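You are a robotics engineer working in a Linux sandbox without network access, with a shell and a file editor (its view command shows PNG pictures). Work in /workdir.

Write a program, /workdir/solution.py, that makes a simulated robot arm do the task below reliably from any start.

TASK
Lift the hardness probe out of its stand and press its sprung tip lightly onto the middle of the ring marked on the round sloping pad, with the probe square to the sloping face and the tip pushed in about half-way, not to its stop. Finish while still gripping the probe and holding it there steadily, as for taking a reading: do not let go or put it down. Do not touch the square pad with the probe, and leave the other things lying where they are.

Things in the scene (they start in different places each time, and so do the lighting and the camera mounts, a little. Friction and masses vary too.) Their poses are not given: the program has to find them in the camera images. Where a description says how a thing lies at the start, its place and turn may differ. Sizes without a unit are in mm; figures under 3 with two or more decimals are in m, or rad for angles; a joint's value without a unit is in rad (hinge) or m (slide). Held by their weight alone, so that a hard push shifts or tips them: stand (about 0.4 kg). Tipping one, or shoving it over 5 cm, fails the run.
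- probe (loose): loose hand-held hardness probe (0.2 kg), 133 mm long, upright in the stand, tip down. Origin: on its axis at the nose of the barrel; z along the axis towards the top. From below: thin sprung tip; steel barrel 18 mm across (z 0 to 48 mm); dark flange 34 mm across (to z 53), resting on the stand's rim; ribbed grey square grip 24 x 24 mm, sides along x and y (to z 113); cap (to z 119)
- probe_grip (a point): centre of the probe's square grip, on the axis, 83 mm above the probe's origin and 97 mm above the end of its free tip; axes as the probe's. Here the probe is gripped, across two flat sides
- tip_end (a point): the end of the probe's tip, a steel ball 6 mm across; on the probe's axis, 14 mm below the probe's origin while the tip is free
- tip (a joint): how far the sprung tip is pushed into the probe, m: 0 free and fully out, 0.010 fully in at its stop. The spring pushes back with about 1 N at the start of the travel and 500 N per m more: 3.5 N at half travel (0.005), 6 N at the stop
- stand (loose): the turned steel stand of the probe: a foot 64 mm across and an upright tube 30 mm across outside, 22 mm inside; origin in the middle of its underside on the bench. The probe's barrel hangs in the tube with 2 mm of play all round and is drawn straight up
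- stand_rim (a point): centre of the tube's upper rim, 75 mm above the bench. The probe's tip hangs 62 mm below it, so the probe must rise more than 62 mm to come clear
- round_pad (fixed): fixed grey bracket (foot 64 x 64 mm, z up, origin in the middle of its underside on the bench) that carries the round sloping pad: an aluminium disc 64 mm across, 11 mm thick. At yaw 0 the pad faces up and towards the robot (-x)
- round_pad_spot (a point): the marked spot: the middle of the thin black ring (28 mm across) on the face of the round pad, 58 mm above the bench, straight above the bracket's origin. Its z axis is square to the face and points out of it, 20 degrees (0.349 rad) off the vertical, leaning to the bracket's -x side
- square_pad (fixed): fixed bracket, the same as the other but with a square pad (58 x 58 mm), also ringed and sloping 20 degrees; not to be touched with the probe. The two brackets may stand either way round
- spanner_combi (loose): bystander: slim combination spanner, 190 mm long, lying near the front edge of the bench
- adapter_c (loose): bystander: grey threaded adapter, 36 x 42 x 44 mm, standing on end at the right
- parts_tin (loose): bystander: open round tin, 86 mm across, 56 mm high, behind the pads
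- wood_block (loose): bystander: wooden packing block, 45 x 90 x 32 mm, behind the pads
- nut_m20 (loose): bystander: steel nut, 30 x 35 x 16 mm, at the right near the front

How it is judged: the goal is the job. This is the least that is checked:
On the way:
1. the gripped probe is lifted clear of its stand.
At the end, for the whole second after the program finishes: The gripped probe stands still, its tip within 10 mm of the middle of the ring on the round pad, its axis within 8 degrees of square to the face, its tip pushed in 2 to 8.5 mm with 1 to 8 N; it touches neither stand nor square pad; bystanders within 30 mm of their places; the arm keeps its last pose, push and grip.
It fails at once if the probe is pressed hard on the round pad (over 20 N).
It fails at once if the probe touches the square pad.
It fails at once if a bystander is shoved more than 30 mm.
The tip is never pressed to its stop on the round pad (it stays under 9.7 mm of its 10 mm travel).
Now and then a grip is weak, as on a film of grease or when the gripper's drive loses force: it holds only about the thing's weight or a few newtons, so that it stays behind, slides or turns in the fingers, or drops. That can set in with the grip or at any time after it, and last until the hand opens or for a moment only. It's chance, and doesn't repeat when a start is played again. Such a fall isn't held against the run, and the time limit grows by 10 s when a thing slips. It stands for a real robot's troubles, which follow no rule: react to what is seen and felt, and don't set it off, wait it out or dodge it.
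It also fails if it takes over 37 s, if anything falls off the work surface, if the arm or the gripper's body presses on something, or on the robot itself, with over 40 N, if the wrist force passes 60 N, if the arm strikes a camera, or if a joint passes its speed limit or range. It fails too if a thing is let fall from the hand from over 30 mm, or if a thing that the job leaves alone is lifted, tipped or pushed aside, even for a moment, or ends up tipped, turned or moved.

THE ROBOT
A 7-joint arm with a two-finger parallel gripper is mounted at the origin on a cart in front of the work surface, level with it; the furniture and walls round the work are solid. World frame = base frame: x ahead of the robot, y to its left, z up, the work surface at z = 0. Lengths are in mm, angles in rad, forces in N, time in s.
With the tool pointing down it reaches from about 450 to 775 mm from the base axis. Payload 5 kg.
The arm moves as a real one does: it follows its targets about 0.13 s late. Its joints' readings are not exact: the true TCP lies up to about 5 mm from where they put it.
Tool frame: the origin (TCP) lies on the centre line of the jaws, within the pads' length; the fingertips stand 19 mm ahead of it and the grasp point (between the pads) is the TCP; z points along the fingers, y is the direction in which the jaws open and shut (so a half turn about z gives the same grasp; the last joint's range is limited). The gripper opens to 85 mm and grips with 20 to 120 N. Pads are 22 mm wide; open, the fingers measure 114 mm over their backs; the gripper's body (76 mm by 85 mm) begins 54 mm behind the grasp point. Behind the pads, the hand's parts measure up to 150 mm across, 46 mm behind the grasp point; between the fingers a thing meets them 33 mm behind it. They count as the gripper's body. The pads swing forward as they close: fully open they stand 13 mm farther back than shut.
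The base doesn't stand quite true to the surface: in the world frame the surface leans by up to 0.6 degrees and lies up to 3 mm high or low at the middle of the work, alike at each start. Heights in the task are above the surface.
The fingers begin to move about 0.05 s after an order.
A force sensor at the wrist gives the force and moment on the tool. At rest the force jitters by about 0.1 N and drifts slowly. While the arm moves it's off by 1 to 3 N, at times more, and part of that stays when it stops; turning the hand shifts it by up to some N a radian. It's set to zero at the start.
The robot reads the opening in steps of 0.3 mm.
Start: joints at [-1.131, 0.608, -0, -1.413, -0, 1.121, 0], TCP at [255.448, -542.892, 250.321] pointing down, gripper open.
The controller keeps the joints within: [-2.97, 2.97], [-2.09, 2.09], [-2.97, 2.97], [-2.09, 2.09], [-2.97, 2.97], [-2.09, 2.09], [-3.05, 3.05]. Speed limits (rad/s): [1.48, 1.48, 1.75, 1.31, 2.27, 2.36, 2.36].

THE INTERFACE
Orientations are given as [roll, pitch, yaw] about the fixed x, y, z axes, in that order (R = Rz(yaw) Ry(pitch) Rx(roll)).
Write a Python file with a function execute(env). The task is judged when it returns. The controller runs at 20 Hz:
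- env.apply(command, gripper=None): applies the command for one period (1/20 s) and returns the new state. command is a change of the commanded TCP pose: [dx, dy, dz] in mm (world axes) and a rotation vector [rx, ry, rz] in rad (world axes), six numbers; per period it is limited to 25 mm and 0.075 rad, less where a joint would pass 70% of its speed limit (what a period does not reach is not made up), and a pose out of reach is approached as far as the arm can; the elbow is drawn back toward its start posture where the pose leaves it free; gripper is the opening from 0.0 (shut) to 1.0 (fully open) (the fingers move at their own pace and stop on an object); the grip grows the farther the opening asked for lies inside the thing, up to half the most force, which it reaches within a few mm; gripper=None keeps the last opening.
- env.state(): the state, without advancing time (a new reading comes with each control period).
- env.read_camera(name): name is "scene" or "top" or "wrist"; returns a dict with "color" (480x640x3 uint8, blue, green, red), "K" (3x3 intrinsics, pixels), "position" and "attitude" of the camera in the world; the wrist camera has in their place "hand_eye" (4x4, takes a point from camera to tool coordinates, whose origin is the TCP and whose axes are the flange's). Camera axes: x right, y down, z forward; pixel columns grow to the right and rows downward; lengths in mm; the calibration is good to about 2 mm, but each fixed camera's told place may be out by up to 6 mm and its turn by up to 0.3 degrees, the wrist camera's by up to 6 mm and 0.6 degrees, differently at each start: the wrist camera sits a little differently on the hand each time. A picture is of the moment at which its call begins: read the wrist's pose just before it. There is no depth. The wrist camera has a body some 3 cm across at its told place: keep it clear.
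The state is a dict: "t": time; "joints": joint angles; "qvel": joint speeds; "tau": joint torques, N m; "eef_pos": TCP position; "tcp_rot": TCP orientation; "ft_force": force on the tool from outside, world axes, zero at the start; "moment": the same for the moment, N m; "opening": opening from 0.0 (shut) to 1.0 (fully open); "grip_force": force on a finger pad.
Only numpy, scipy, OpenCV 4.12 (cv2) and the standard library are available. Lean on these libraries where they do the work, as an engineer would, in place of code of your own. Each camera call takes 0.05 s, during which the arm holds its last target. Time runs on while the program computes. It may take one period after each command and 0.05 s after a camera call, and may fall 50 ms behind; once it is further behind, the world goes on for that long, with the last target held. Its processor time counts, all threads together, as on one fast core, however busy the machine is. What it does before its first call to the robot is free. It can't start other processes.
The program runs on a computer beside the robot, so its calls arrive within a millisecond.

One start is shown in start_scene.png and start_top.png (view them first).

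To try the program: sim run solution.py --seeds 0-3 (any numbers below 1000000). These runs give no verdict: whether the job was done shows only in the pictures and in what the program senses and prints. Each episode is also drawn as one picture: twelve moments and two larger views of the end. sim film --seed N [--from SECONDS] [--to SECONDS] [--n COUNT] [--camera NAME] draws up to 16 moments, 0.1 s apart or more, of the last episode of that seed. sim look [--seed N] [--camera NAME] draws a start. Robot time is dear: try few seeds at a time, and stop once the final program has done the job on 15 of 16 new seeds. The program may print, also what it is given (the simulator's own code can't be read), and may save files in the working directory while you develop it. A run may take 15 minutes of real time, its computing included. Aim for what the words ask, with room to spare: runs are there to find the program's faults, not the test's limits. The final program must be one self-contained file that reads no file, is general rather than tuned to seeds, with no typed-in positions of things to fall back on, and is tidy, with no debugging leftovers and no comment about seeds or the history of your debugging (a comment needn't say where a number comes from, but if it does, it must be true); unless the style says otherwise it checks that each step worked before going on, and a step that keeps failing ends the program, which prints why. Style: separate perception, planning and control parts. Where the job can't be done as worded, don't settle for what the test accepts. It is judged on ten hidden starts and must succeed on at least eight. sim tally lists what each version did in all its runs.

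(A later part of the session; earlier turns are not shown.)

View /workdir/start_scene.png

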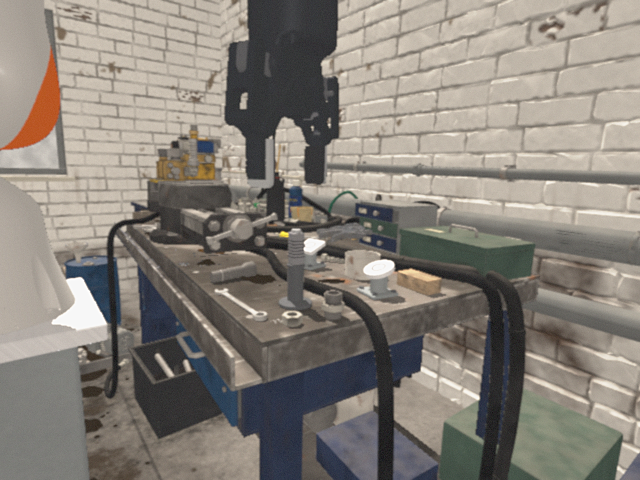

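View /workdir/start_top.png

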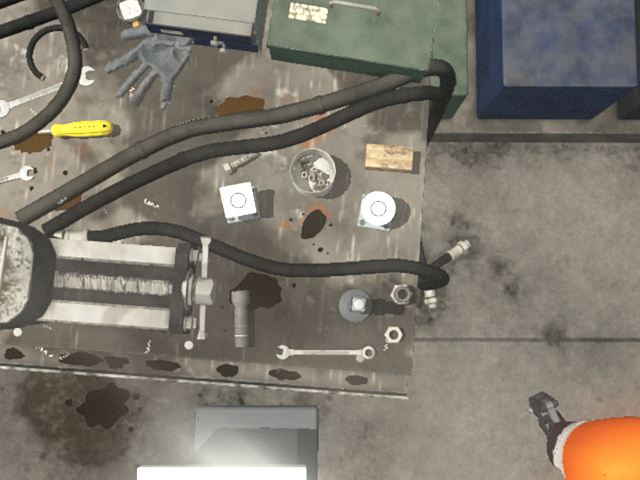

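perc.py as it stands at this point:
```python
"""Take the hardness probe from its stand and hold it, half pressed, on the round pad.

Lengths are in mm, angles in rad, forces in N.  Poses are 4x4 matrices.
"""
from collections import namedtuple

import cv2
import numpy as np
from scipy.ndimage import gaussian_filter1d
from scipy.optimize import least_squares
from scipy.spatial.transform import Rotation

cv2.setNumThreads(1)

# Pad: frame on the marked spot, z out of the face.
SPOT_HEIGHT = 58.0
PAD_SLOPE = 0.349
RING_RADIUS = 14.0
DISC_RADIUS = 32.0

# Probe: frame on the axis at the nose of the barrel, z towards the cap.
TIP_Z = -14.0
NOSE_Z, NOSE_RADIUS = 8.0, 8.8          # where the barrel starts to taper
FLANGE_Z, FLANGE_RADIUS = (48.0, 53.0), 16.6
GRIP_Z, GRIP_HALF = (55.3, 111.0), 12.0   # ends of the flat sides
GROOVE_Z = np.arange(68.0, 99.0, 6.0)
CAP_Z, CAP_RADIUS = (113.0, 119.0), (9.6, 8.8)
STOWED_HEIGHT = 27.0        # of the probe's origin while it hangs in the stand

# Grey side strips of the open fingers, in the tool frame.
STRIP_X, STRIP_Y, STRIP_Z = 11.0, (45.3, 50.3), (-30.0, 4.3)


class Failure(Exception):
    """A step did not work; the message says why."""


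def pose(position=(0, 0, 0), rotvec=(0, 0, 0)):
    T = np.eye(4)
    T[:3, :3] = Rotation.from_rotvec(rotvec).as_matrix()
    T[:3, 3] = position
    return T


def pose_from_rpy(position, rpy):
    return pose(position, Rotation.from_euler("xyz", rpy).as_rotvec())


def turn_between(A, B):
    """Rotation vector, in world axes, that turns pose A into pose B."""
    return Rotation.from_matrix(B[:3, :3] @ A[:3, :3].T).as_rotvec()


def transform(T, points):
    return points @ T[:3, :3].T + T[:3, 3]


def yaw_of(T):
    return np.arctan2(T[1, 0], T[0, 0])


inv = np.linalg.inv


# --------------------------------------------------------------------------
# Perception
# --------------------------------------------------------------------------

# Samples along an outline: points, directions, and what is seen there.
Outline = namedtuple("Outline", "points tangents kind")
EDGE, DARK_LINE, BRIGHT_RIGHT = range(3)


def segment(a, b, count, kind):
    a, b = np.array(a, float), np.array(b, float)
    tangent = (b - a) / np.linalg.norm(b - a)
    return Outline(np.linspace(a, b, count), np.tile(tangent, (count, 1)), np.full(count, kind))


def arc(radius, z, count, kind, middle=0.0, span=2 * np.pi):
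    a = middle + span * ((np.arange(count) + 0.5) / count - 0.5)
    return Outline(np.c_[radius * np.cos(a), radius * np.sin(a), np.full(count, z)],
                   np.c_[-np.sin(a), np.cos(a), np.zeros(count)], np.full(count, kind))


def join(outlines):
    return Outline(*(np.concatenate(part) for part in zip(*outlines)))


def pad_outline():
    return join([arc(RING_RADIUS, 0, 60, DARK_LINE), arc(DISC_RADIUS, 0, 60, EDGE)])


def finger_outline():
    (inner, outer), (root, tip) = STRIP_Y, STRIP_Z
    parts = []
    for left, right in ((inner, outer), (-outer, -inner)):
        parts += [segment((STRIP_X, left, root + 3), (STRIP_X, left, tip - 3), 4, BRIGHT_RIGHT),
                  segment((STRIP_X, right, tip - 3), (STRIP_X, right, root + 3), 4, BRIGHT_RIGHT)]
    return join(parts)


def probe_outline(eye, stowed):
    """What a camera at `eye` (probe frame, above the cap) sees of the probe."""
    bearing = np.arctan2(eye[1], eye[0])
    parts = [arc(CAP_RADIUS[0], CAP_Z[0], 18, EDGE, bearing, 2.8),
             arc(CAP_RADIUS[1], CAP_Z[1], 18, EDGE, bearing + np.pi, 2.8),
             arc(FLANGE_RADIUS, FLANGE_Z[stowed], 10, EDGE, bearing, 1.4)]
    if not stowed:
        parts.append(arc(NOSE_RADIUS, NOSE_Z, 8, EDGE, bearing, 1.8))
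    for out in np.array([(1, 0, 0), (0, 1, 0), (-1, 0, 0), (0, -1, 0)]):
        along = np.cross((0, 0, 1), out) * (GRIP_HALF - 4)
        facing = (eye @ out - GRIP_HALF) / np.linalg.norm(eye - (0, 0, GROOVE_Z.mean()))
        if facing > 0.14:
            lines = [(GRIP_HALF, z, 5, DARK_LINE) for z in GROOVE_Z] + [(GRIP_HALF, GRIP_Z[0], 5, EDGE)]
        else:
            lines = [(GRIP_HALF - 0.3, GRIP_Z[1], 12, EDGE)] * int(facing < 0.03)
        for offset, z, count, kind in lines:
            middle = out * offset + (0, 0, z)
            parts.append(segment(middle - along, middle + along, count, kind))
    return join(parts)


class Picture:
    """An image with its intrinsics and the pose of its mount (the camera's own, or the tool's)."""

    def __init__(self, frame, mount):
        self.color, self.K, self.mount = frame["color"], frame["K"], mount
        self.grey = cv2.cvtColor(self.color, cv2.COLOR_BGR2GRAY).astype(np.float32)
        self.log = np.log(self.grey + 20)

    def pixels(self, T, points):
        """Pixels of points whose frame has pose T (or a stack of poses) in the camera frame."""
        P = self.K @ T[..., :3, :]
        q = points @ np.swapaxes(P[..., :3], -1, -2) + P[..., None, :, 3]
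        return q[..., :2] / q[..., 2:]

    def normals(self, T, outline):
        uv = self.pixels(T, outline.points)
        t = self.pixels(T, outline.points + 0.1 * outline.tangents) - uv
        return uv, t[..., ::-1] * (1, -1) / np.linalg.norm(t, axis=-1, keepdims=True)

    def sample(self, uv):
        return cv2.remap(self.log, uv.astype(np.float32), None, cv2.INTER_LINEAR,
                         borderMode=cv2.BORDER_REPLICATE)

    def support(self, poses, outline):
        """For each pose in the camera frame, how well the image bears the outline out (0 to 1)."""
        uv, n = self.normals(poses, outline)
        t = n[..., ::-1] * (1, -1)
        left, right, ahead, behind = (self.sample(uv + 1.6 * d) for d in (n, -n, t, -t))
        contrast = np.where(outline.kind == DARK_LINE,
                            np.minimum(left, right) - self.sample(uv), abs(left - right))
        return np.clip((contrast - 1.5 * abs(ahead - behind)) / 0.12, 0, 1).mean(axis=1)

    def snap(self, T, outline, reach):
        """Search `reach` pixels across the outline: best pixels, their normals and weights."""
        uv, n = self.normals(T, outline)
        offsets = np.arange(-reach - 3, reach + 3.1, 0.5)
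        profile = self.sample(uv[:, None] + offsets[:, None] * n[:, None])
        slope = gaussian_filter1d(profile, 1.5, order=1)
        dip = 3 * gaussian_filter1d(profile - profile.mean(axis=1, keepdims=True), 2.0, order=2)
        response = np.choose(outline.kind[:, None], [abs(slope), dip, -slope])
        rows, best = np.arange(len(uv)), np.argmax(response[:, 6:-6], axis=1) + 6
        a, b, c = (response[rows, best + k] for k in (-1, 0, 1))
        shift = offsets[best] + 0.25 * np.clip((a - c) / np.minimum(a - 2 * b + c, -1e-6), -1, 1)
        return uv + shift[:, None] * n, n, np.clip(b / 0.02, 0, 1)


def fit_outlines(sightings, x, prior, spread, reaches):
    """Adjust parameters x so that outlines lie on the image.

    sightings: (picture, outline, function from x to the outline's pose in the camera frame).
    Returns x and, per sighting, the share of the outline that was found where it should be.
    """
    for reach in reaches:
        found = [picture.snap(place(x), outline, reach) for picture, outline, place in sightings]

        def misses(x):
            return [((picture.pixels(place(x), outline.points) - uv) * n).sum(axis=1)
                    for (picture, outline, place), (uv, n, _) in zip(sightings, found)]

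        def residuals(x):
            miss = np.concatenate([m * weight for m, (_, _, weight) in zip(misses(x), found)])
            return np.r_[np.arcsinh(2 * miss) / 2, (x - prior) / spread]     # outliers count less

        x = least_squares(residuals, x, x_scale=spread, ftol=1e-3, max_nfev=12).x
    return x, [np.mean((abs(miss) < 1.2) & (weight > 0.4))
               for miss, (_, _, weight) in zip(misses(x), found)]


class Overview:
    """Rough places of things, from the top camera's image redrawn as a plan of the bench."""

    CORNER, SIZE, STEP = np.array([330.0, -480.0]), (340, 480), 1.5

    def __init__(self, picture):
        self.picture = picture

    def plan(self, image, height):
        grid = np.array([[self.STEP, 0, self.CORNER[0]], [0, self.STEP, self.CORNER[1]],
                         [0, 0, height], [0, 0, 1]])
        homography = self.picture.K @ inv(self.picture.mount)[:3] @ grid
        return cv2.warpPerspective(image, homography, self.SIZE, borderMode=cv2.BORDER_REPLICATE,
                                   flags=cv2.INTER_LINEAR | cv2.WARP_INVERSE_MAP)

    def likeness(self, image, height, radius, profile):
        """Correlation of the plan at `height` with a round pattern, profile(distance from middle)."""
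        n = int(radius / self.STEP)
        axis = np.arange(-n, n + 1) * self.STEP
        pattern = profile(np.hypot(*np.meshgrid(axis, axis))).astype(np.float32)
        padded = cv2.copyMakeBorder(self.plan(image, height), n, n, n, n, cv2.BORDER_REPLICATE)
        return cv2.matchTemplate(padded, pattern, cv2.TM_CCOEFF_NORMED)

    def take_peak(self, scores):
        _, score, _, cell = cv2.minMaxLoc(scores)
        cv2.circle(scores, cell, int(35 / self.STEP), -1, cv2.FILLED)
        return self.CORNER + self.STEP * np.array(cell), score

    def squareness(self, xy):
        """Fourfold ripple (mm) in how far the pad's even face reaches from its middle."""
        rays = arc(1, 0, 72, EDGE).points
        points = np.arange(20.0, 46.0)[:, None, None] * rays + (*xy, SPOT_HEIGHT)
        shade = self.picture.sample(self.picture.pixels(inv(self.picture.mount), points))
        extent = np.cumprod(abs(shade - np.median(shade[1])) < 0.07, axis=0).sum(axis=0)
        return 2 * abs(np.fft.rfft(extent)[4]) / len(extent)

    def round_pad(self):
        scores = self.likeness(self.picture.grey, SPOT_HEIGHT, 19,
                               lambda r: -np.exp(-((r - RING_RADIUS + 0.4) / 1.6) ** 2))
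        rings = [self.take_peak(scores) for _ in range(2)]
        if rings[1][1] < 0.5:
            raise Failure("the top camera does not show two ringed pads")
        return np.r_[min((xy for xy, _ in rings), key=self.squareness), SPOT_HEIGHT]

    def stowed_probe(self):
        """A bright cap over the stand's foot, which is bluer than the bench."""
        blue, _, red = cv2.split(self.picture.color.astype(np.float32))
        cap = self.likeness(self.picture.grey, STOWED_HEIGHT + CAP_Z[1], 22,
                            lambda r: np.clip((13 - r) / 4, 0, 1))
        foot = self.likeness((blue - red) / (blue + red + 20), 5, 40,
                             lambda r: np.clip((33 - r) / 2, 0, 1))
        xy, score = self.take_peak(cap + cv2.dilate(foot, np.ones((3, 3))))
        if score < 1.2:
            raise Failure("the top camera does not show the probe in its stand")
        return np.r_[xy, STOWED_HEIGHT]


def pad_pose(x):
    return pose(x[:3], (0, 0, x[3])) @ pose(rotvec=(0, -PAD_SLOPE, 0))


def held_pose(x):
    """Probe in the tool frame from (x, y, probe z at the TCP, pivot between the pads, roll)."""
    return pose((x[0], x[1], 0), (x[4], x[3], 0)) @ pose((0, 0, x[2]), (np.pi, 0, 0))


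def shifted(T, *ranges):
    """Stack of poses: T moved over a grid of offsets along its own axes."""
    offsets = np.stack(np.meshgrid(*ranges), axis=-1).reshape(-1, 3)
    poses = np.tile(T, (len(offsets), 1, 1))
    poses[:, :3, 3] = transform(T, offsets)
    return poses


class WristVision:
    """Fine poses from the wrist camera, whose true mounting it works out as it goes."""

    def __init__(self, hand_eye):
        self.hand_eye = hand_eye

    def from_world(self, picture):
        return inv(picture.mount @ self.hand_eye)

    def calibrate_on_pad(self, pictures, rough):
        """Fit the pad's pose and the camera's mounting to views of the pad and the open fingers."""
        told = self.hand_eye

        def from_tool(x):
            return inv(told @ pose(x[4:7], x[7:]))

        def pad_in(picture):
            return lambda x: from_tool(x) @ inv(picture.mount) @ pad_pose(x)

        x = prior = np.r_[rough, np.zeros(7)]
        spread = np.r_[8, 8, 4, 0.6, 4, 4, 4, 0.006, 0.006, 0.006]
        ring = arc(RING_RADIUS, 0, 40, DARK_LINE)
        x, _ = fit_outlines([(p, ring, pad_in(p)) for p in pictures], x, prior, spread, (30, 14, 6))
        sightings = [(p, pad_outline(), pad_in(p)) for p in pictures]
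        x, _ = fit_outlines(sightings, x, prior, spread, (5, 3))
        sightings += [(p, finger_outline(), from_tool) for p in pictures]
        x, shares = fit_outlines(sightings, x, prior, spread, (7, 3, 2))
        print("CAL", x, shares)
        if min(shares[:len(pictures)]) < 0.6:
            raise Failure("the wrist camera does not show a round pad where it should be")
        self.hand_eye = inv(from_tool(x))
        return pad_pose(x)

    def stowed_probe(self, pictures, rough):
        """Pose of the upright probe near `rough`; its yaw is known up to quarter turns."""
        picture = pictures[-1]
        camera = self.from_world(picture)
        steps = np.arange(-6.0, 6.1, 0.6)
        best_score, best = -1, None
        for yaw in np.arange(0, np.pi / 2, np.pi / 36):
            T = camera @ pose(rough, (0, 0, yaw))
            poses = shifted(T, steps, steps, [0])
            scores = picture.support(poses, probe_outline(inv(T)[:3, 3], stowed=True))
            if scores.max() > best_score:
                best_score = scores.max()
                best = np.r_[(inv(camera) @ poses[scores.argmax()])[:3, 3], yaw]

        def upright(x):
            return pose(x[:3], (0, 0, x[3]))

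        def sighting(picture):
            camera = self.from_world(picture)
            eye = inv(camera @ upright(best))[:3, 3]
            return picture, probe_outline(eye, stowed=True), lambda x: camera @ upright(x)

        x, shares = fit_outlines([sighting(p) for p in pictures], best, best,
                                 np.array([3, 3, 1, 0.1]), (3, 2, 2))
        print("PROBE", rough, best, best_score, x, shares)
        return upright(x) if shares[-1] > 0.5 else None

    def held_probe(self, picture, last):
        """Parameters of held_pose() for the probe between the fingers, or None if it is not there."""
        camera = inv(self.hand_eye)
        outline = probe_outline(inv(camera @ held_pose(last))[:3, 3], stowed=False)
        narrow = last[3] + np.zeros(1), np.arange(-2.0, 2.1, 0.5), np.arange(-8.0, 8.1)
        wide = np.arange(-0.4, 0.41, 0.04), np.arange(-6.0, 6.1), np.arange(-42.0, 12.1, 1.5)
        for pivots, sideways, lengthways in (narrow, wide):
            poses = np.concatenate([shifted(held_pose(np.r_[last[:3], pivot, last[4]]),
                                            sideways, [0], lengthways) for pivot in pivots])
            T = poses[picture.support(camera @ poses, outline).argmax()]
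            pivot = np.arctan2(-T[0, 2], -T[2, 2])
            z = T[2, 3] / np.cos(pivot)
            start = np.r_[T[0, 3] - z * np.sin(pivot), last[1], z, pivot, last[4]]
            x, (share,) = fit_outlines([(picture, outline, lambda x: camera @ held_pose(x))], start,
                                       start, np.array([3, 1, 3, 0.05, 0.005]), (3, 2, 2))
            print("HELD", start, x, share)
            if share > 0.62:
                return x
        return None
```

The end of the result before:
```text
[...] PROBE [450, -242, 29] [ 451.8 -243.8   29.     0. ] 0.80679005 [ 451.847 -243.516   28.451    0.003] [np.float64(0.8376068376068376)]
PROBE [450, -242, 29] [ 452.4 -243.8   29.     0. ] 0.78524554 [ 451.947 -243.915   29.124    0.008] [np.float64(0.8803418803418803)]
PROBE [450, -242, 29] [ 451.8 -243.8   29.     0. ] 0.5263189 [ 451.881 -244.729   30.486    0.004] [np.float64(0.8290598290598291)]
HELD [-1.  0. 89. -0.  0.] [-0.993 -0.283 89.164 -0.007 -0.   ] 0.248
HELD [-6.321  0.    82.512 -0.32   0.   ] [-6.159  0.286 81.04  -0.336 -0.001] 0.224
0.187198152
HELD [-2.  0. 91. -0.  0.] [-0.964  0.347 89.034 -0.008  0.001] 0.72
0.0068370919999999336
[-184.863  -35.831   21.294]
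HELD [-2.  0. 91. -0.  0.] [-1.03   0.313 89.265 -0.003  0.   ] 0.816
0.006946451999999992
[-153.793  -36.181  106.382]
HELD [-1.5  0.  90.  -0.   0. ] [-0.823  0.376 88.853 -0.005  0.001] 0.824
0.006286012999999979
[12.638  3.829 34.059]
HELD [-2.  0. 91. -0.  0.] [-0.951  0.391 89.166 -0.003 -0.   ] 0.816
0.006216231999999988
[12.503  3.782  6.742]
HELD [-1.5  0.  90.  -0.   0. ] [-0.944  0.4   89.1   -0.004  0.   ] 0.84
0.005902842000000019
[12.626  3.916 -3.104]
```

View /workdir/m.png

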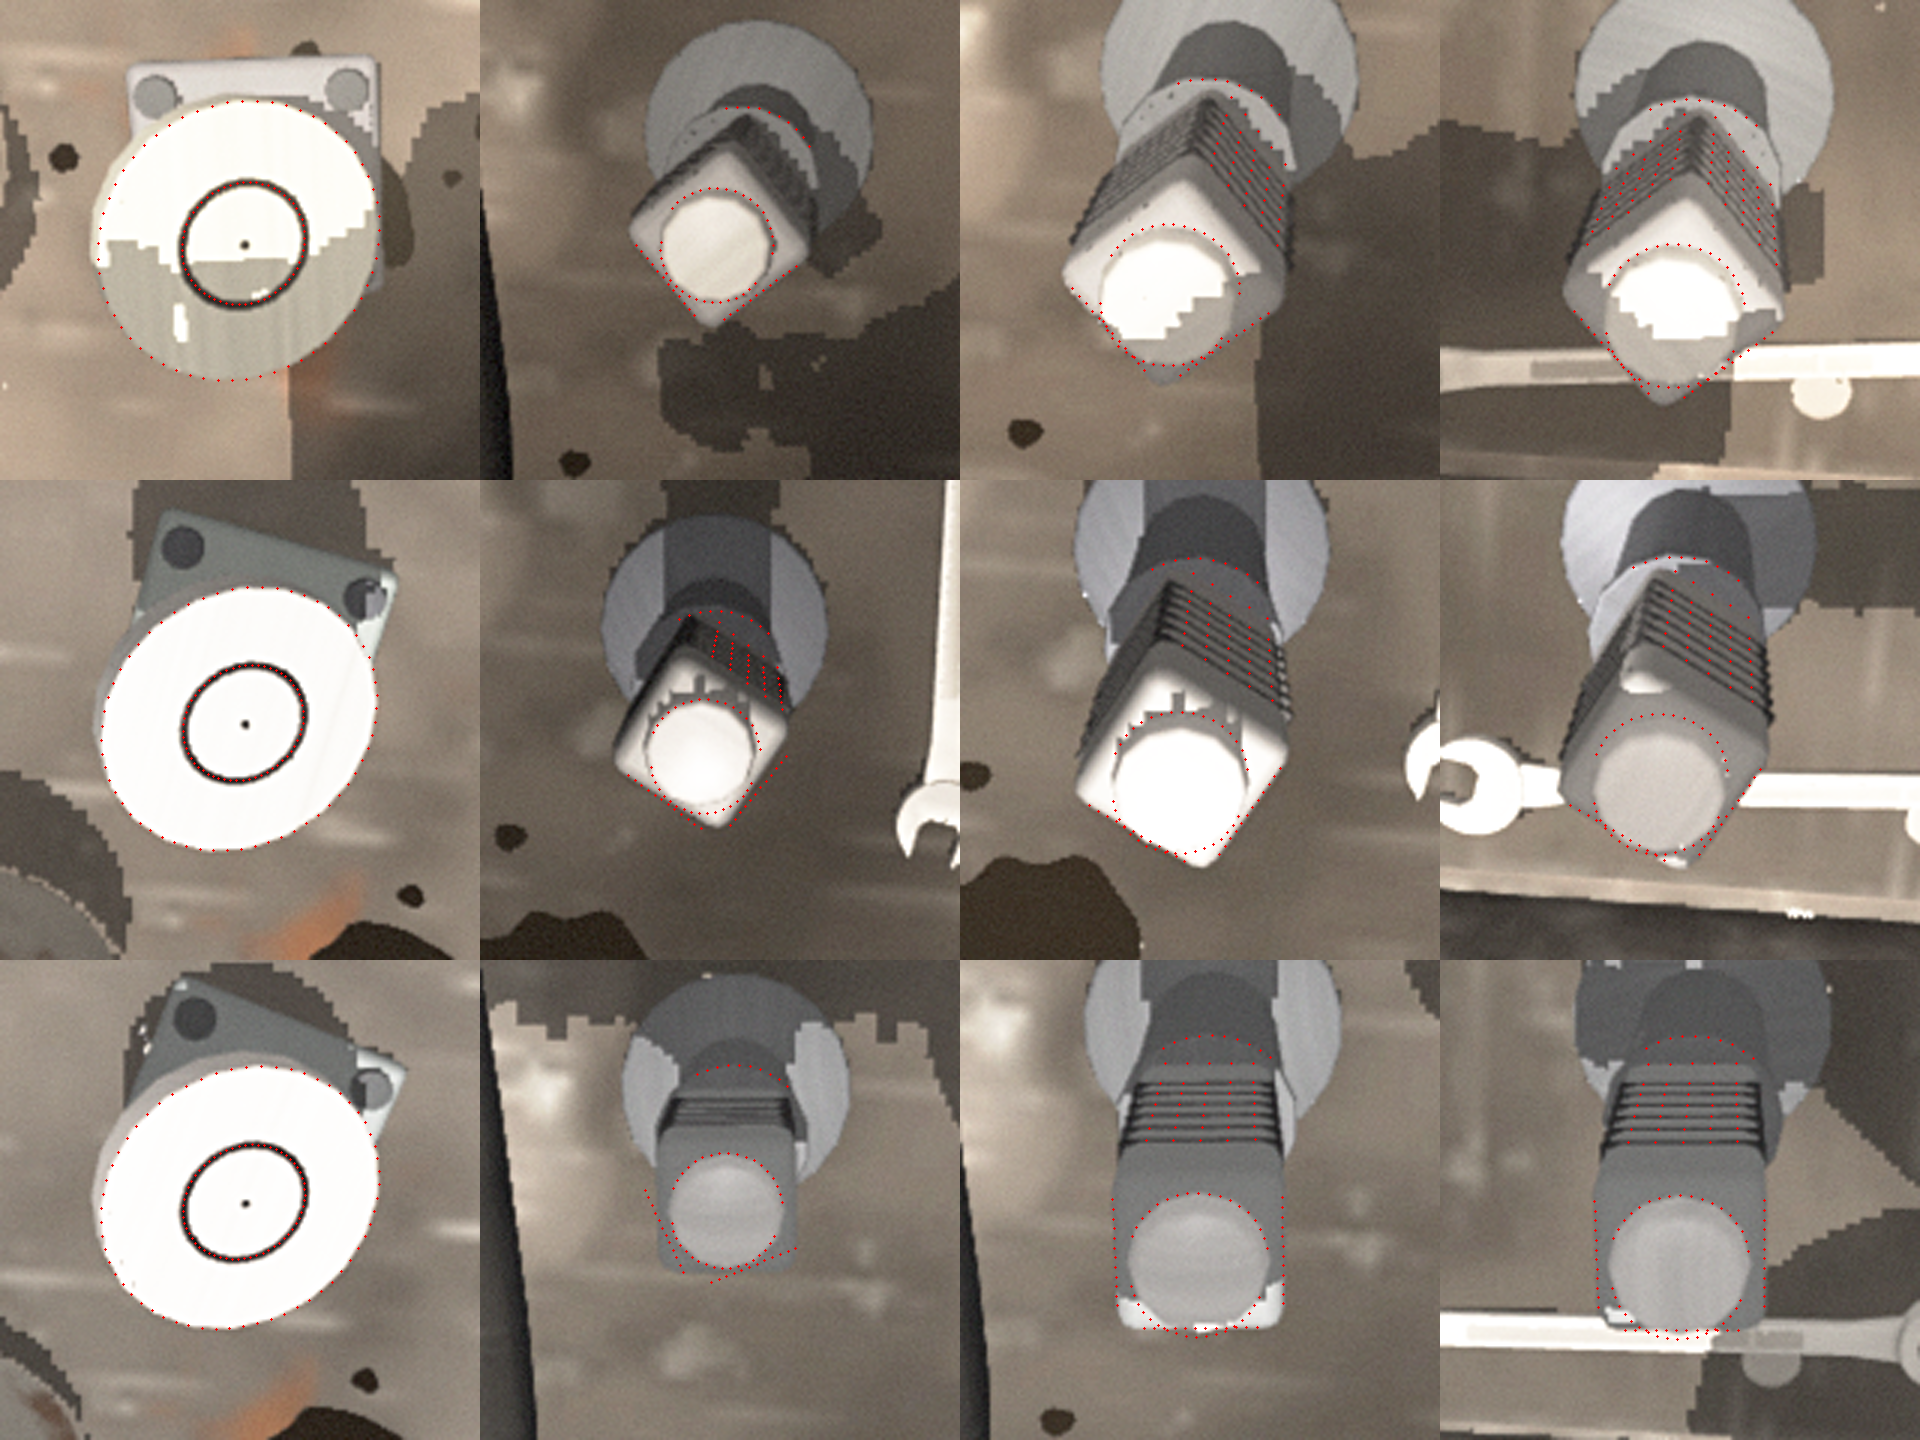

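```bash
cd /workdir; python3 - <<'E'
s=open('perc.py').read()
s=s.replace('''            scores = picture.support(poses, probe_outline(inv(T)[:3, 3], stowed=True))
''','''            outline = probe_outline(inv(T)[:3, 3], stowed=True)
            scores = picture.support(poses, outline) * np.sqrt(len(outline.points))
''')
s=s.replace('''    def stowed_probe(self, pictures, rough):''','''    def refine_pad(self, picture, pad):
        """The pad's pose from one more view, or None if it is not seen there."""
        camera = self.from_world(picture)
        start = np.r_[pad[:3, 3], yaw_of(pad)]
        x, (share,) = fit_outlines([(picture, pad_outline(), lambda x: camera @ pad_pose(x))],
                                   start, start, np.array([1, 1, 1, 0.01]), (8, 4, 2))
        print("PAD", x - start, share)
        return pad_pose(x) if share > 0.45 else None

    def stowed_probe(self, pictures, rough):''')
open('perc.py','w').write(s)
E
cat > ctl.py <<'E'


# --------------------------------------------------------------------------
# Planning
# --------------------------------------------------------------------------

HOLD_Z = 91.0               # probe z at the TCP: pads on the grip, cap clear of the palm
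WORK_YAW = -np.pi / 2       # jaws along the pad's slope, camera at the side
CLEAR_LIFT = 88.0           # takes the tip well above the stand's rim
VIEW_GAP, TOUCH_GAP = 35.0, 5.0     # tip above the pad for the last look, and before feeling for it
PRELOAD, STIFFNESS, HALF_TRAVEL = 1.0, 0.5, 5.0


def tool_down(position, yaw):
    return pose_from_rpy(position, (np.pi, 0, yaw))


def raised(T, height):
    return pose((0, 0, height)) @ T


def pad_viewpoints(spot):
    """Two views a quarter turn apart, which separates the camera's offset from the pad's place."""
    return [tool_down(spot + (-30, 0, 115), 0), tool_down(spot + (0, -20, 130), WORK_YAW)]


def probe_viewpoint(origin):
    """Above the cap and a little aside, so that the grip's grooves show."""
    return tool_down(origin + (0, -15, CAP_Z[1] + 30), WORK_YAW)


def grasp_pose(probe, wanted_yaw):
    """Jaws on the pair of flat sides that brings the tool nearest to the wanted yaw."""
    yaw = wanted_yaw + (yaw_of(probe) - wanted_yaw + np.pi / 4) % (np.pi / 2) - np.pi / 4
    return tool_down(probe[:3, 3] + (0, 0, HOLD_Z), yaw)


def press_pose(pad, held, gap):
    """Tool pose that puts the probe square to the pad, its free tip `gap` above the spot."""
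    return pad @ pose((0, 0, gap - TIP_Z), (0, 0, WORK_YAW)) @ inv(held_pose(held))


def tip_on_pad(pad, tool, held):
    """End of the free tip in the pad's frame, and the probe's angle off square."""
    T = inv(pad) @ tool @ held_pose(held)
    return transform(T, np.array([0, 0, TIP_Z])), np.arccos(min(T[2, 2], 1))


def slip_between(a, b):
    """How far the tip has moved in the hand between two holds."""
    tip = np.array([0, 0, TIP_Z])
    return np.linalg.norm(transform(held_pose(a), tip) - transform(held_pose(b), tip))


def depth_from_force(force):
    return (force - PRELOAD) / STIFFNESS


# --------------------------------------------------------------------------
# Control
# --------------------------------------------------------------------------

PERIOD = 0.05
LAG = 0.13
FULL_OPENING = 85.0


class Arm:
    """Smooth straight moves, the gripper, and the arm's senses."""

    def __init__(self, env):
        self.env = env
        self.state = env.state()
        self.target = self.tool

    @property
    def tool(self):
        return pose_from_rpy(self.state["eef_pos"], self.state["tcp_rot"])

    @property
    def opening(self):
        return self.state["opening"] * FULL_OPENING

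    def step(self, target, gripper=None):
        change = np.r_[target[:3, 3] - self.target[:3, 3], turn_between(self.target, target)]
        self.state = self.env.apply(change, gripper)
        self.target = target

    def hold(self, seconds):
        """Keep still; returns the mean force over that time."""
        forces = []
        for _ in range(round(seconds / PERIOD)):
            self.step(self.target)
            forces.append(self.state["ft_force"])
        return np.mean(forces, axis=0)

    def path(self, goal, speed, turn_rate=1.2):
        """Targets from the present one to the goal, eased in and out, with the given top speeds."""
        start = self.target
        shift, turn = goal[:3, 3] - start[:3, 3], turn_between(start, goal)
        seconds = np.pi / 2 * max(np.linalg.norm(shift) / speed, np.linalg.norm(turn) / turn_rate,
                                  np.sqrt(np.linalg.norm(shift) / 600), PERIOD)
        for u in np.linspace(0, np.pi, int(seconds / PERIOD) + 2)[1:]:
            share = (1 - np.cos(u)) / 2
            target = pose(rotvec=share * turn) @ start
            target[:3, 3] = start[:3, 3] + share * shift
            yield target

    def move(self, goal, speed=220.0):
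        """Go to the goal and stop, making up what the controller's speed limits left out."""
        for _ in range(3):
            for target in self.path(goal, speed):
                self.step(target)
            self.hold(0.3)
            if (np.linalg.norm(self.state["eef_pos"] - goal[:3, 3]) < 0.6
                    and np.linalg.norm(turn_between(self.tool, goal)) < 0.005):
                return
            print("RESYNC", self.state["eef_pos"] - goal[:3, 3])
            self.hold(0.15)
            self.target = self.tool
        raise Failure("the arm does not reach its target")

    def set_gripper(self, opening):
        """Open or shut, and wait for the fingers to stop."""
        widths = []
        while len(widths) < 40 and (len(widths) < 6 or np.ptp(widths[-3:]) > 0.2):
            self.step(self.target, opening)
            widths.append(self.opening)

    def wrist_picture(self):
        self.state = self.env.state()
        return Picture(self.env.read_camera("wrist"), self.tool)

    def fixed_picture(self, name):
        frame = self.env.read_camera(name)
        return Picture(frame, pose_from_rpy(frame["position"], frame["attitude"]))


class Job:
    """The steps of the task, each checked before the next."""

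    def __init__(self, env):
        self.arm = Arm(env)
        self.vision = WristVision(env.read_camera("wrist")["hand_eye"])
        self.pad = self.stowed = self.held = None

    def run(self):
        self.survey()
        self.pick()
        self.approach()
        self.press()

    def survey(self):
        overview = Overview(self.arm.fixed_picture("top"))
        spot, probe = overview.round_pad(), overview.stowed_probe()
        pictures = []
        for viewpoint in pad_viewpoints(spot):
            self.arm.move(viewpoint)
            pictures.append(self.arm.wrist_picture())
        self.pad = self.vision.calibrate_on_pad(pictures, spot)
        self.stowed = probe + self.pad[:3, 3] - spot     # the top camera errs alike on both

    def look_in_hand(self):
        self.held = self.vision.held_probe(self.arm.wrist_picture(), self.held)

    def pick(self):
        arm = self.arm
        wanted_yaw = WORK_YAW + yaw_of(self.pad) / 2
        arm.move(probe_viewpoint(self.stowed))
        pictures = [arm.wrist_picture()]
        probe = self.vision.stowed_probe(pictures, self.stowed)
        grasp = grasp_pose(probe, wanted_yaw)
        arm.move(raised(grasp, 45))
        arm.move(raised(grasp, 8))
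        pictures.append(arm.wrist_picture())
        probe = self.vision.stowed_probe(pictures, probe[:3, 3])
        grasp = grasp_pose(probe, yaw_of(grasp))
        arm.move(grasp)
        arm.set_gripper(0.0)
        print("GRIP", arm.state["t"], arm.opening, arm.state["grip_force"], arm.state["ft_force"])
        self.held = np.array([0, 0, HOLD_Z, 0, 0])
        self.look_in_hand()
        arm.move(raised(grasp, CLEAR_LIFT), 150)
        self.look_in_hand()

    def approach(self):
        arm = self.arm
        arm.move(press_pose(self.pad, self.held, VIEW_GAP), 180)
        self.pad = self.vision.refine_pad(arm.wrist_picture(), self.pad)
        self.look_in_hand()
        arm.move(press_pose(self.pad, self.held, TOUCH_GAP), 80)
        self.look_in_hand()

    def press(self):
        arm, normal = self.arm, self.pad[:3, 2]
        rest = arm.hold(0.4) @ normal
        forces = []
        for gap in np.arange(TOUCH_GAP, -8, -0.25):
            arm.step(press_pose(self.pad, self.held, gap))
            forces.append(arm.state["ft_force"] @ normal - rest)
            if np.mean(forces[-3:]) > 3.0:
                break
        arm.hold(0.3)
        force = arm.hold(0.5) @ normal - rest
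        self.look_in_hand()
        print("END", arm.state["t"], depth_from_force(force), tip_on_pad(self.pad, arm.tool, self.held))
        print(np.array(forces).round(1))


def execute(env):
    try:
        Job(env).run()
    except Failure as failure:
        print("Stopped:", failure)
E
cat > rec.py <<'E'


import pickle as _pk, time as _tm
_execute = execute
class _Rec:
    def __init__(s, env): s.env=env; s.log=[]; s.pics=[]
    def state(s): return s.env.state()
    def apply(s,c,g=None):
        st=s.env.apply(c,g); s.log.append(st); return st
    def read_camera(s,n):
        st=s.env.state(); c=s.env.read_camera(n); s.pics.append((n,st,c)); return c
def execute(env):
    np.set_printoptions(precision=3,suppress=True,linewidth=220,legacy='1.25')
    r=_Rec(env)
    try: _execute(r)
    finally:
        f='d/r_%d.pkl'%(_tm.time()*1000%1e9); print(f)
        _pk.dump((r.log,r.pics),open(f,'wb'))
E
cat perc.py ctl.py rec.py > dev.py; sim run dev.py --seeds 1-6
```

```text
seed 1: stopped at 14.79 s: the program stopped with an error, or used up its computing time (14.79 s, 0.29 s of it while the program computed)
  peaks (forces smoothed over 0.04 s; joint_speed as a share of its limit): {'wrist_N': 7.16, 'joint_speed': 0.43}
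  printed:
    Traceback (most recent call last):
      File "/workdir/dev.py", line 583, in execute
        try: _execute(r)
             ~~~~~~~~^^^
      File "/workdir/dev.py", line 566, in execute
        Job(env).run()
        ~~~~~~~~~~~~^^
      File "/workdir/dev.py", line 504, in run
        self.approach()
        ~~~~~~~~~~~~~^^
      File "/workdir/dev.py", line 545, in approach
        arm.move(press_pose(self.pad, self.held, TOUCH_GAP), 80)
                 ~~~~~~~~~~^^^^^^^^^^^^^^^^^^^^^^^^^^^^^^^^
      File "/workdir/dev.py", line 394, in press_pose
        return pad @ pose((0, 0, gap - TIP_Z), (0, 0, WORK_YAW)) @ inv(held_pose(held))
                                                                       ~~~~~~~~~^^^^^^
      File "/workdir/dev.py", line 255, in held_pose
        return pose((x[0], x[1], 0), (x[4], x[3], 0)) @ pose((0, 0, x[2]), (np.pi, 0, 0))
                     ~^^^
    TypeError: 'NoneType' object is not subscriptable
    CAL [ 627.901 -170.118   59.086    0.045    3.087   -4.002    0.039   -0.001   -0.002   -0.001] [1.0, 0.9583333333333334, 1.0, 0.9375]
    PROBE [ 438.901 -231.618   28.086] [ 438.516 -231.159   28.086    0.698] 6.226577408653982 [ 438.175 -231.039   27.712    0.651] [0.7642857142857142]
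    PROBE [ 438.175 -231.039   27.712] [ 438.175 -231.039   27.712    0.611] 6.860399991385378 [ 437.98  -231.368   27.953    0.65 ] [0.6714285714285714, 0.6324786324786325]
    GRIP 11.5333 23.35310304449649 58.410460352897644 [0.044 0.406 5.839]
    HELD [-0.5  0.  92.  -0.   0. ] [-0.325 -0.303 91.692  0.002  0.003] 0.528
    HELD [-3.002  0.    91.12   0.04   0.   ] [-3.182 -0.372 91.577  0.046  0.   ] 0.632
    HELD [-3.182 -0.372 91.577  0.046  0.   ] [-3.823 -0.703 92.833  0.055 -0.002] 0.664
    PAD [ 0.822 -0.322  1.175  0.   ] 0.9083333333333333
    HELD [-3.823 -0.703 92.833  0.055 -0.002] [-3.498 -0.458 92.253  0.052 -0.002] 0.6
    HELD [-3.823 -0.703 92.833  0.04  -0.002] [-3.496 -0.458 92.249  0.052 -0.002] 0.6
    d/r_219640294.pkl
seed 2: ran (20.58 s, 0.13 s of it while the program computed)
  peaks (forces smoothed over 0.04 s; joint_speed as a share of its limit): {'wrist_N': 6.83, 'joint_speed': 0.62}
  printed:
    CAL [ 660.405 -275.048   59.      -0.285   -0.749   -6.145   -0.633   -0.004   -0.009   -0.003] [0.95, 0.9916666666666667, 0.875, 0.875]
    PROBE [ 435.405 -192.548   28.   ] [ 434.425 -195.446   28.       1.047] 6.853216214832514 [ 435.    -195.679   28.358    0.998] [0.7904761904761904]
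    PROBE [ 435.    -195.679   28.358] [ 434.48  -195.379   28.358    1.047] 6.2468359910401325 [ 434.644 -194.876   26.824    0.995] [0.7428571428571429, 0.6324786324786325]
    GRIP 11.4333 23.35310304449649 58.336143493652344 [-0.626 -0.196  6.177]
    HELD [ 0.  0. 85. -0.  0.] [-0.155  0.157 85.667  0.004  0.001] 0.632
    HELD [-0.155  0.157 91.667  0.004  0.001] [-0.999 -0.093 93.229  0.009  0.004] 0.688
    PAD [ 1.148 -0.354  0.755  0.   ] 0.85
    HELD [-1.499 -0.093 94.234  0.009  0.004] [-0.669 -0.172 92.612  0.004  0.003] 0.624
    HELD [-0.669 -0.172 92.612  0.004  0.003] [-0.796 -0.23  92.903  0.003  0.003] 0.664
    HELD [-1.296 -0.23  93.904  0.003  0.003] [-0.757 -0.15  92.801  0.005  0.002] 0.624
    END 19.2333 4.659907471075983 (array([-0.343, -0.249, -5.679]), 0.0023280243998762347)
    [-0.2  0.2  0.3 -0.1  0.1 -0.1  0.1  0.2 -0.3 -0.2 -0.3 -0.2 -0.1  0.1 -0.4 -0.8 -0.2 -0.5 -0.4 -0.4 -0.3 -0.2 -0.2 -0.4 -0.8 -0.6 -0.3  0.7  0.8  1.   1.4  1.4  1.4  1.6  1.9  2.1  2.2  2.3  2.4  2.7  2.9  2.9  3.1
      3.4]
    d/r_219644316.pkl
seed 3: stopped at 11.72 s: the program stopped with an error, or used up its computing time (11.72 s, 0.37 s of it while the program computed)
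  peaks (forces smoothed over 0.04 s; joint_speed as a share of its limit): {'wrist_N': 6.57, 'joint_speed': 0.58}
  printed:
    Traceback (most recent call last):
      File "/workdir/dev.py", line 583, in execute
        try: _execute(r)
             ~~~~~~~~^^^
      File "/workdir/dev.py", line 566, in execute
        Job(env).run()
        ~~~~~~~~~~~~^^
      File "/workdir/dev.py", line 503, in run
        self.pick()
        ~~~~~~~~~^^
      File "/workdir/dev.py", line 538, in pick
        self.look_in_hand()
        ~~~~~~~~~~~~~~~~~^^
      File "/workdir/dev.py", line 518, in look_in_hand
        self.held = self.vision.held_probe(self.arm.wrist_picture(), self.held)
                    ~~~~~~~~~~~~~~~~~~~~~~^^^^^^^^^^^^^^^^^^^^^^^^^^^^^^^^^^^^^
      File "/workdir/dev.py", line 339, in held_probe
        outline = probe_outline(inv(camera @ held_pose(last))[:3, 3], stowed=False)
                                             ~~~~~~~~~^^^^^^
      File "/workdir/dev.py", line 255, in held_pose
        return pose((x[0], x[1], 0), (x[4], x[3], 0)) @ pose((0, 0, x[2]), (np.pi, 0, 0))
                     ~^^^
    TypeError: 'NoneType' object is not subscriptable
    CAL [ 612.936 -280.742   60.204    0.029   -1.33    -1.615    1.845   -0.001   -0.       0.001] [0.9083333333333333, 0.8833333333333333, 1.0, 0.9375]
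    PROBE [ 444.936 -249.242   29.204] [ 444.936 -250.442   29.204    0.   ] 7.146156613672935 [ 444.855 -250.139   29.107   -0.017] [0.8290598290598291]
    PROBE [ 444.855 -250.139   29.107] [ 444.855 -250.139   29.107    0.   ] 5.782790302048354 [ 444.749 -250.296   29.371   -0.023] [0.8205128205128205, 0.6068376068376068]
    GRIP 10.1417 23.35310304449649 58.385034799575806 [-0.501  0.174  5.084]
    HELD [ 0.  0. 91. -0.  0.] [-0.724 -0.081 92.928 -0.001  0.003] 0.536
    HELD [ 0.  0. 91. -0.  0.] [-0.724 -0.081 92.928 -0.001  0.003] 0.536
    d/r_219638715.pkl
seed 4: stopped at 13.80 s: the program stopped with an error, or used up its computing time (13.8 s, 0.35 s of it while the program computed)
  peaks (forces smoothed over 0.04 s; joint_speed as a share of its limit): {'wrist_N': 7.02, 'joint_speed': 0.45}
  printed:
    Traceback (most recent call last):
      File "/workdir/dev.py", line 583, in execute
        try: _execute(r)
             ~~~~~~~~^^^
      File "/workdir/dev.py", line 566, in execute
        Job(env).run()
        ~~~~~~~~~~~~^^
      File "/workdir/dev.py", line 503, in run
        self.pick()
        ~~~~~~~~~^^
      File "/workdir/dev.py", line 538, in pick
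        self.look_in_hand()
        ~~~~~~~~~~~~~~~~~^^
      File "/workdir/dev.py", line 518, in look_in_hand
        self.held = self.vision.held_probe(self.arm.wrist_picture(), self.held)
                    ~~~~~~~~~~~~~~~~~~~~~~^^^^^^^^^^^^^^^^^^^^^^^^^^^^^^^^^^^^^
      File "/workdir/dev.py", line 339, in held_probe
        outline = probe_outline(inv(camera @ held_pose(last))[:3, 3], stowed=False)
                                             ~~~~~~~~~^^^^^^
      File "/workdir/dev.py", line 255, in held_pose
        return pose((x[0], x[1], 0), (x[4], x[3], 0)) @ pose((0, 0, x[2]), (np.pi, 0, 0))
                     ~^^^
    TypeError: 'NoneType' object is not subscriptable
    CAL [663.741 -83.892  56.604  -0.187  -1.099  -0.177  -1.495  -0.003  -0.002  -0.001] [0.9833333333333333, 1.0, 0.8125, 0.8125]
    PROBE [ 434.241 -191.892   25.604] [ 434.299 -195.39    25.604    1.047] 6.592026469978109 [ 433.724 -194.953   24.53     1.073] [0.7047619047619048]
    PROBE [ 433.724 -194.953   24.53 ] [ 433.724 -194.953   24.53     1.047] 6.018675680892845 [ 433.432 -194.389   23.222    1.087] [0.7523809523809524, 0.6923076923076923]
    GRIP 12.2333 23.35310304449649 58.29069256782532 [-0.326  1.394  6.355]
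    HELD [ 0.5  0.  90.  -0.   0. ] [ 0.865 -0.183 89.014 -0.011  0.004] 0.512
    HELD [ 0.  0. 91. -0.  0.] [ 0.871 -0.137 89.002 -0.012  0.003] 0.528
    d/r_219640101.pkl
seed 5: ran (20.17 s, 0.12 s of it while the program computed)
  peaks (forces smoothed over 0.04 s; joint_speed as a share of its limit): {'wrist_N': 7.41, 'joint_speed': 0.57}
  printed:
    CAL [ 620.525 -331.233   57.62    -0.236   -1.933    2.852    0.381   -0.002   -0.005   -0.002] [0.95, 1.0, 0.9375, 0.875]
    PROBE [ 442.025 -157.233   26.62 ] [ 440.698 -157.43    26.62     0.611] 7.1672815773511145 [ 440.684 -157.533   27.24     0.571] [0.8285714285714286]
    PROBE [ 440.684 -157.533   27.24 ] [ 440.684 -157.533   27.24     0.611] 7.180047757572611 [ 440.783 -157.497   27.053    0.568] [0.8214285714285714, 0.7606837606837606]
    GRIP 10.925 23.35310304449649 58.35724353790283 [-0.481 -0.005  6.37 ]
    HELD [ 0.  0. 91. -0.  0.] [ 0.347  0.426 90.041 -0.001 -0.001] 0.68
    HELD [ 0.847  0.426 89.041 -0.001 -0.001] [ 0.216  0.336 90.535  0.007  0.001] 0.744
    PAD [ 1.206 -0.626  1.152 -0.   ] 0.85
    HELD [ 0.716  0.336 89.531  0.007  0.001] [ 0.437  0.342 90.073  0.004  0.002] 0.744
    HELD [-1.063  0.342 94.079  0.004  0.002] [-0.587  0.024 92.676  0.01   0.002] 0.736
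    HELD [-1.087  0.024 93.681  0.01   0.002] [-0.535  0.064 92.523  0.01   0.002] 0.704
    END 18.825 5.4918938003449895 (array([-0.134, -0.063, -5.331]), 0.00014465840772452554)
    [-0.5  0.1  0.4  0.2  0.3 -0.1 -0.2 -0.3 -0.3 -0.3 -0.4 -0.3 -0.1 -0.5  0.  -0.   0.   0.2  0.6  0.5  0.5  0.6  1.8  1.5  2.   1.9  1.8  2.   2.2  2.2  2.3  2.1  2.3  2.4  2.3  2.3  2.7  2.5  2.9  2.7  2.9  3.   3.3]
    d/r_219652997.pkl
seed 6: stopped at 11.79 s: the program stopped with an error, or used up its computing time (11.79 s, 0.34 s of it while the program computed)
  peaks (forces smoothed over 0.04 s; joint_speed as a share of its limit): {'wrist_N': 6.02, 'joint_speed': 0.6}
  printed:
    Traceback (most recent call last):
      File "/workdir/dev.py", line 583, in execute
        try: _execute(r)
             ~~~~~~~~^^^
      File "/workdir/dev.py", line 566, in execute
        Job(env).run()
        ~~~~~~~~~~~~^^
      File "/workdir/dev.py", line 503, in run
        self.pick()
        ~~~~~~~~~^^
      File "/workdir/dev.py", line 538, in pick
        self.look_in_hand()
        ~~~~~~~~~~~~~~~~~^^
      File "/workdir/dev.py", line 518, in look_in_hand
        self.held = self.vision.held_probe(self.arm.wrist_picture(), self.held)
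                    ~~~~~~~~~~~~~~~~~~~~~~^^^^^^^^^^^^^^^^^^^^^^^^^^^^^^^^^^^^^
      File "/workdir/dev.py", line 339, in held_probe
        outline = probe_outline(inv(camera @ held_pose(last))[:3, 3], stowed=False)
                                             ~~~~~~~~~^^^^^^
      File "/workdir/dev.py", line 255, in held_pose
        return pose((x[0], x[1], 0), (x[4], x[3], 0)) @ pose((0, 0, x[2]), (np.pi, 0, 0))
                     ~^^^
    TypeError: 'NoneType' object is not subscriptable
    CAL [ 621.683 -291.214   60.916    0.277   -2.978   -2.312    2.393   -0.      -0.001   -0.   ] [1.0, 0.9916666666666667, 0.9375, 0.8125]
    PROBE [ 449.183 -241.714   29.916] [ 449.183 -241.714   29.916    1.309] 8.249320536266708 [ 449.352 -241.899   29.841    1.328] [0.8034188034188035]
    PROBE [ 449.352 -241.899   29.841] [ 448.773 -241.743   29.841    1.309] 7.973468145770711 [ 449.197 -241.303   28.307    1.318] [0.8632478632478633, 0.8290598290598291]
    GRIP 10.2417 23.35310304449649 58.378795981407166 [-0.015 -0.322  5.686]
    HELD [ 0.  0. 91. -0.  0.] [ 0.078  0.093 90.903 -0.001 -0.   ] 0.584
    HELD [ 0.  0. 91. -0.  0.] [ 0.078  0.093 90.903 -0.001 -0.   ] 0.584
    d/r_219650629.pkl
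seed 1 drawn, picture: /workdir/pics/film_11_1.png
seed 2 drawn, picture: /workdir/pics/film_11_2.png
seed 3 drawn, picture: /workdir/pics/film_11_3.png
seed 4 drawn, picture: /workdir/pics/film_11_4.png
seed 5 drawn, picture: /workdir/pics/film_11_5.png
seed 6 drawn, picture: /workdir/pics/film_11_6.png
6 run
```

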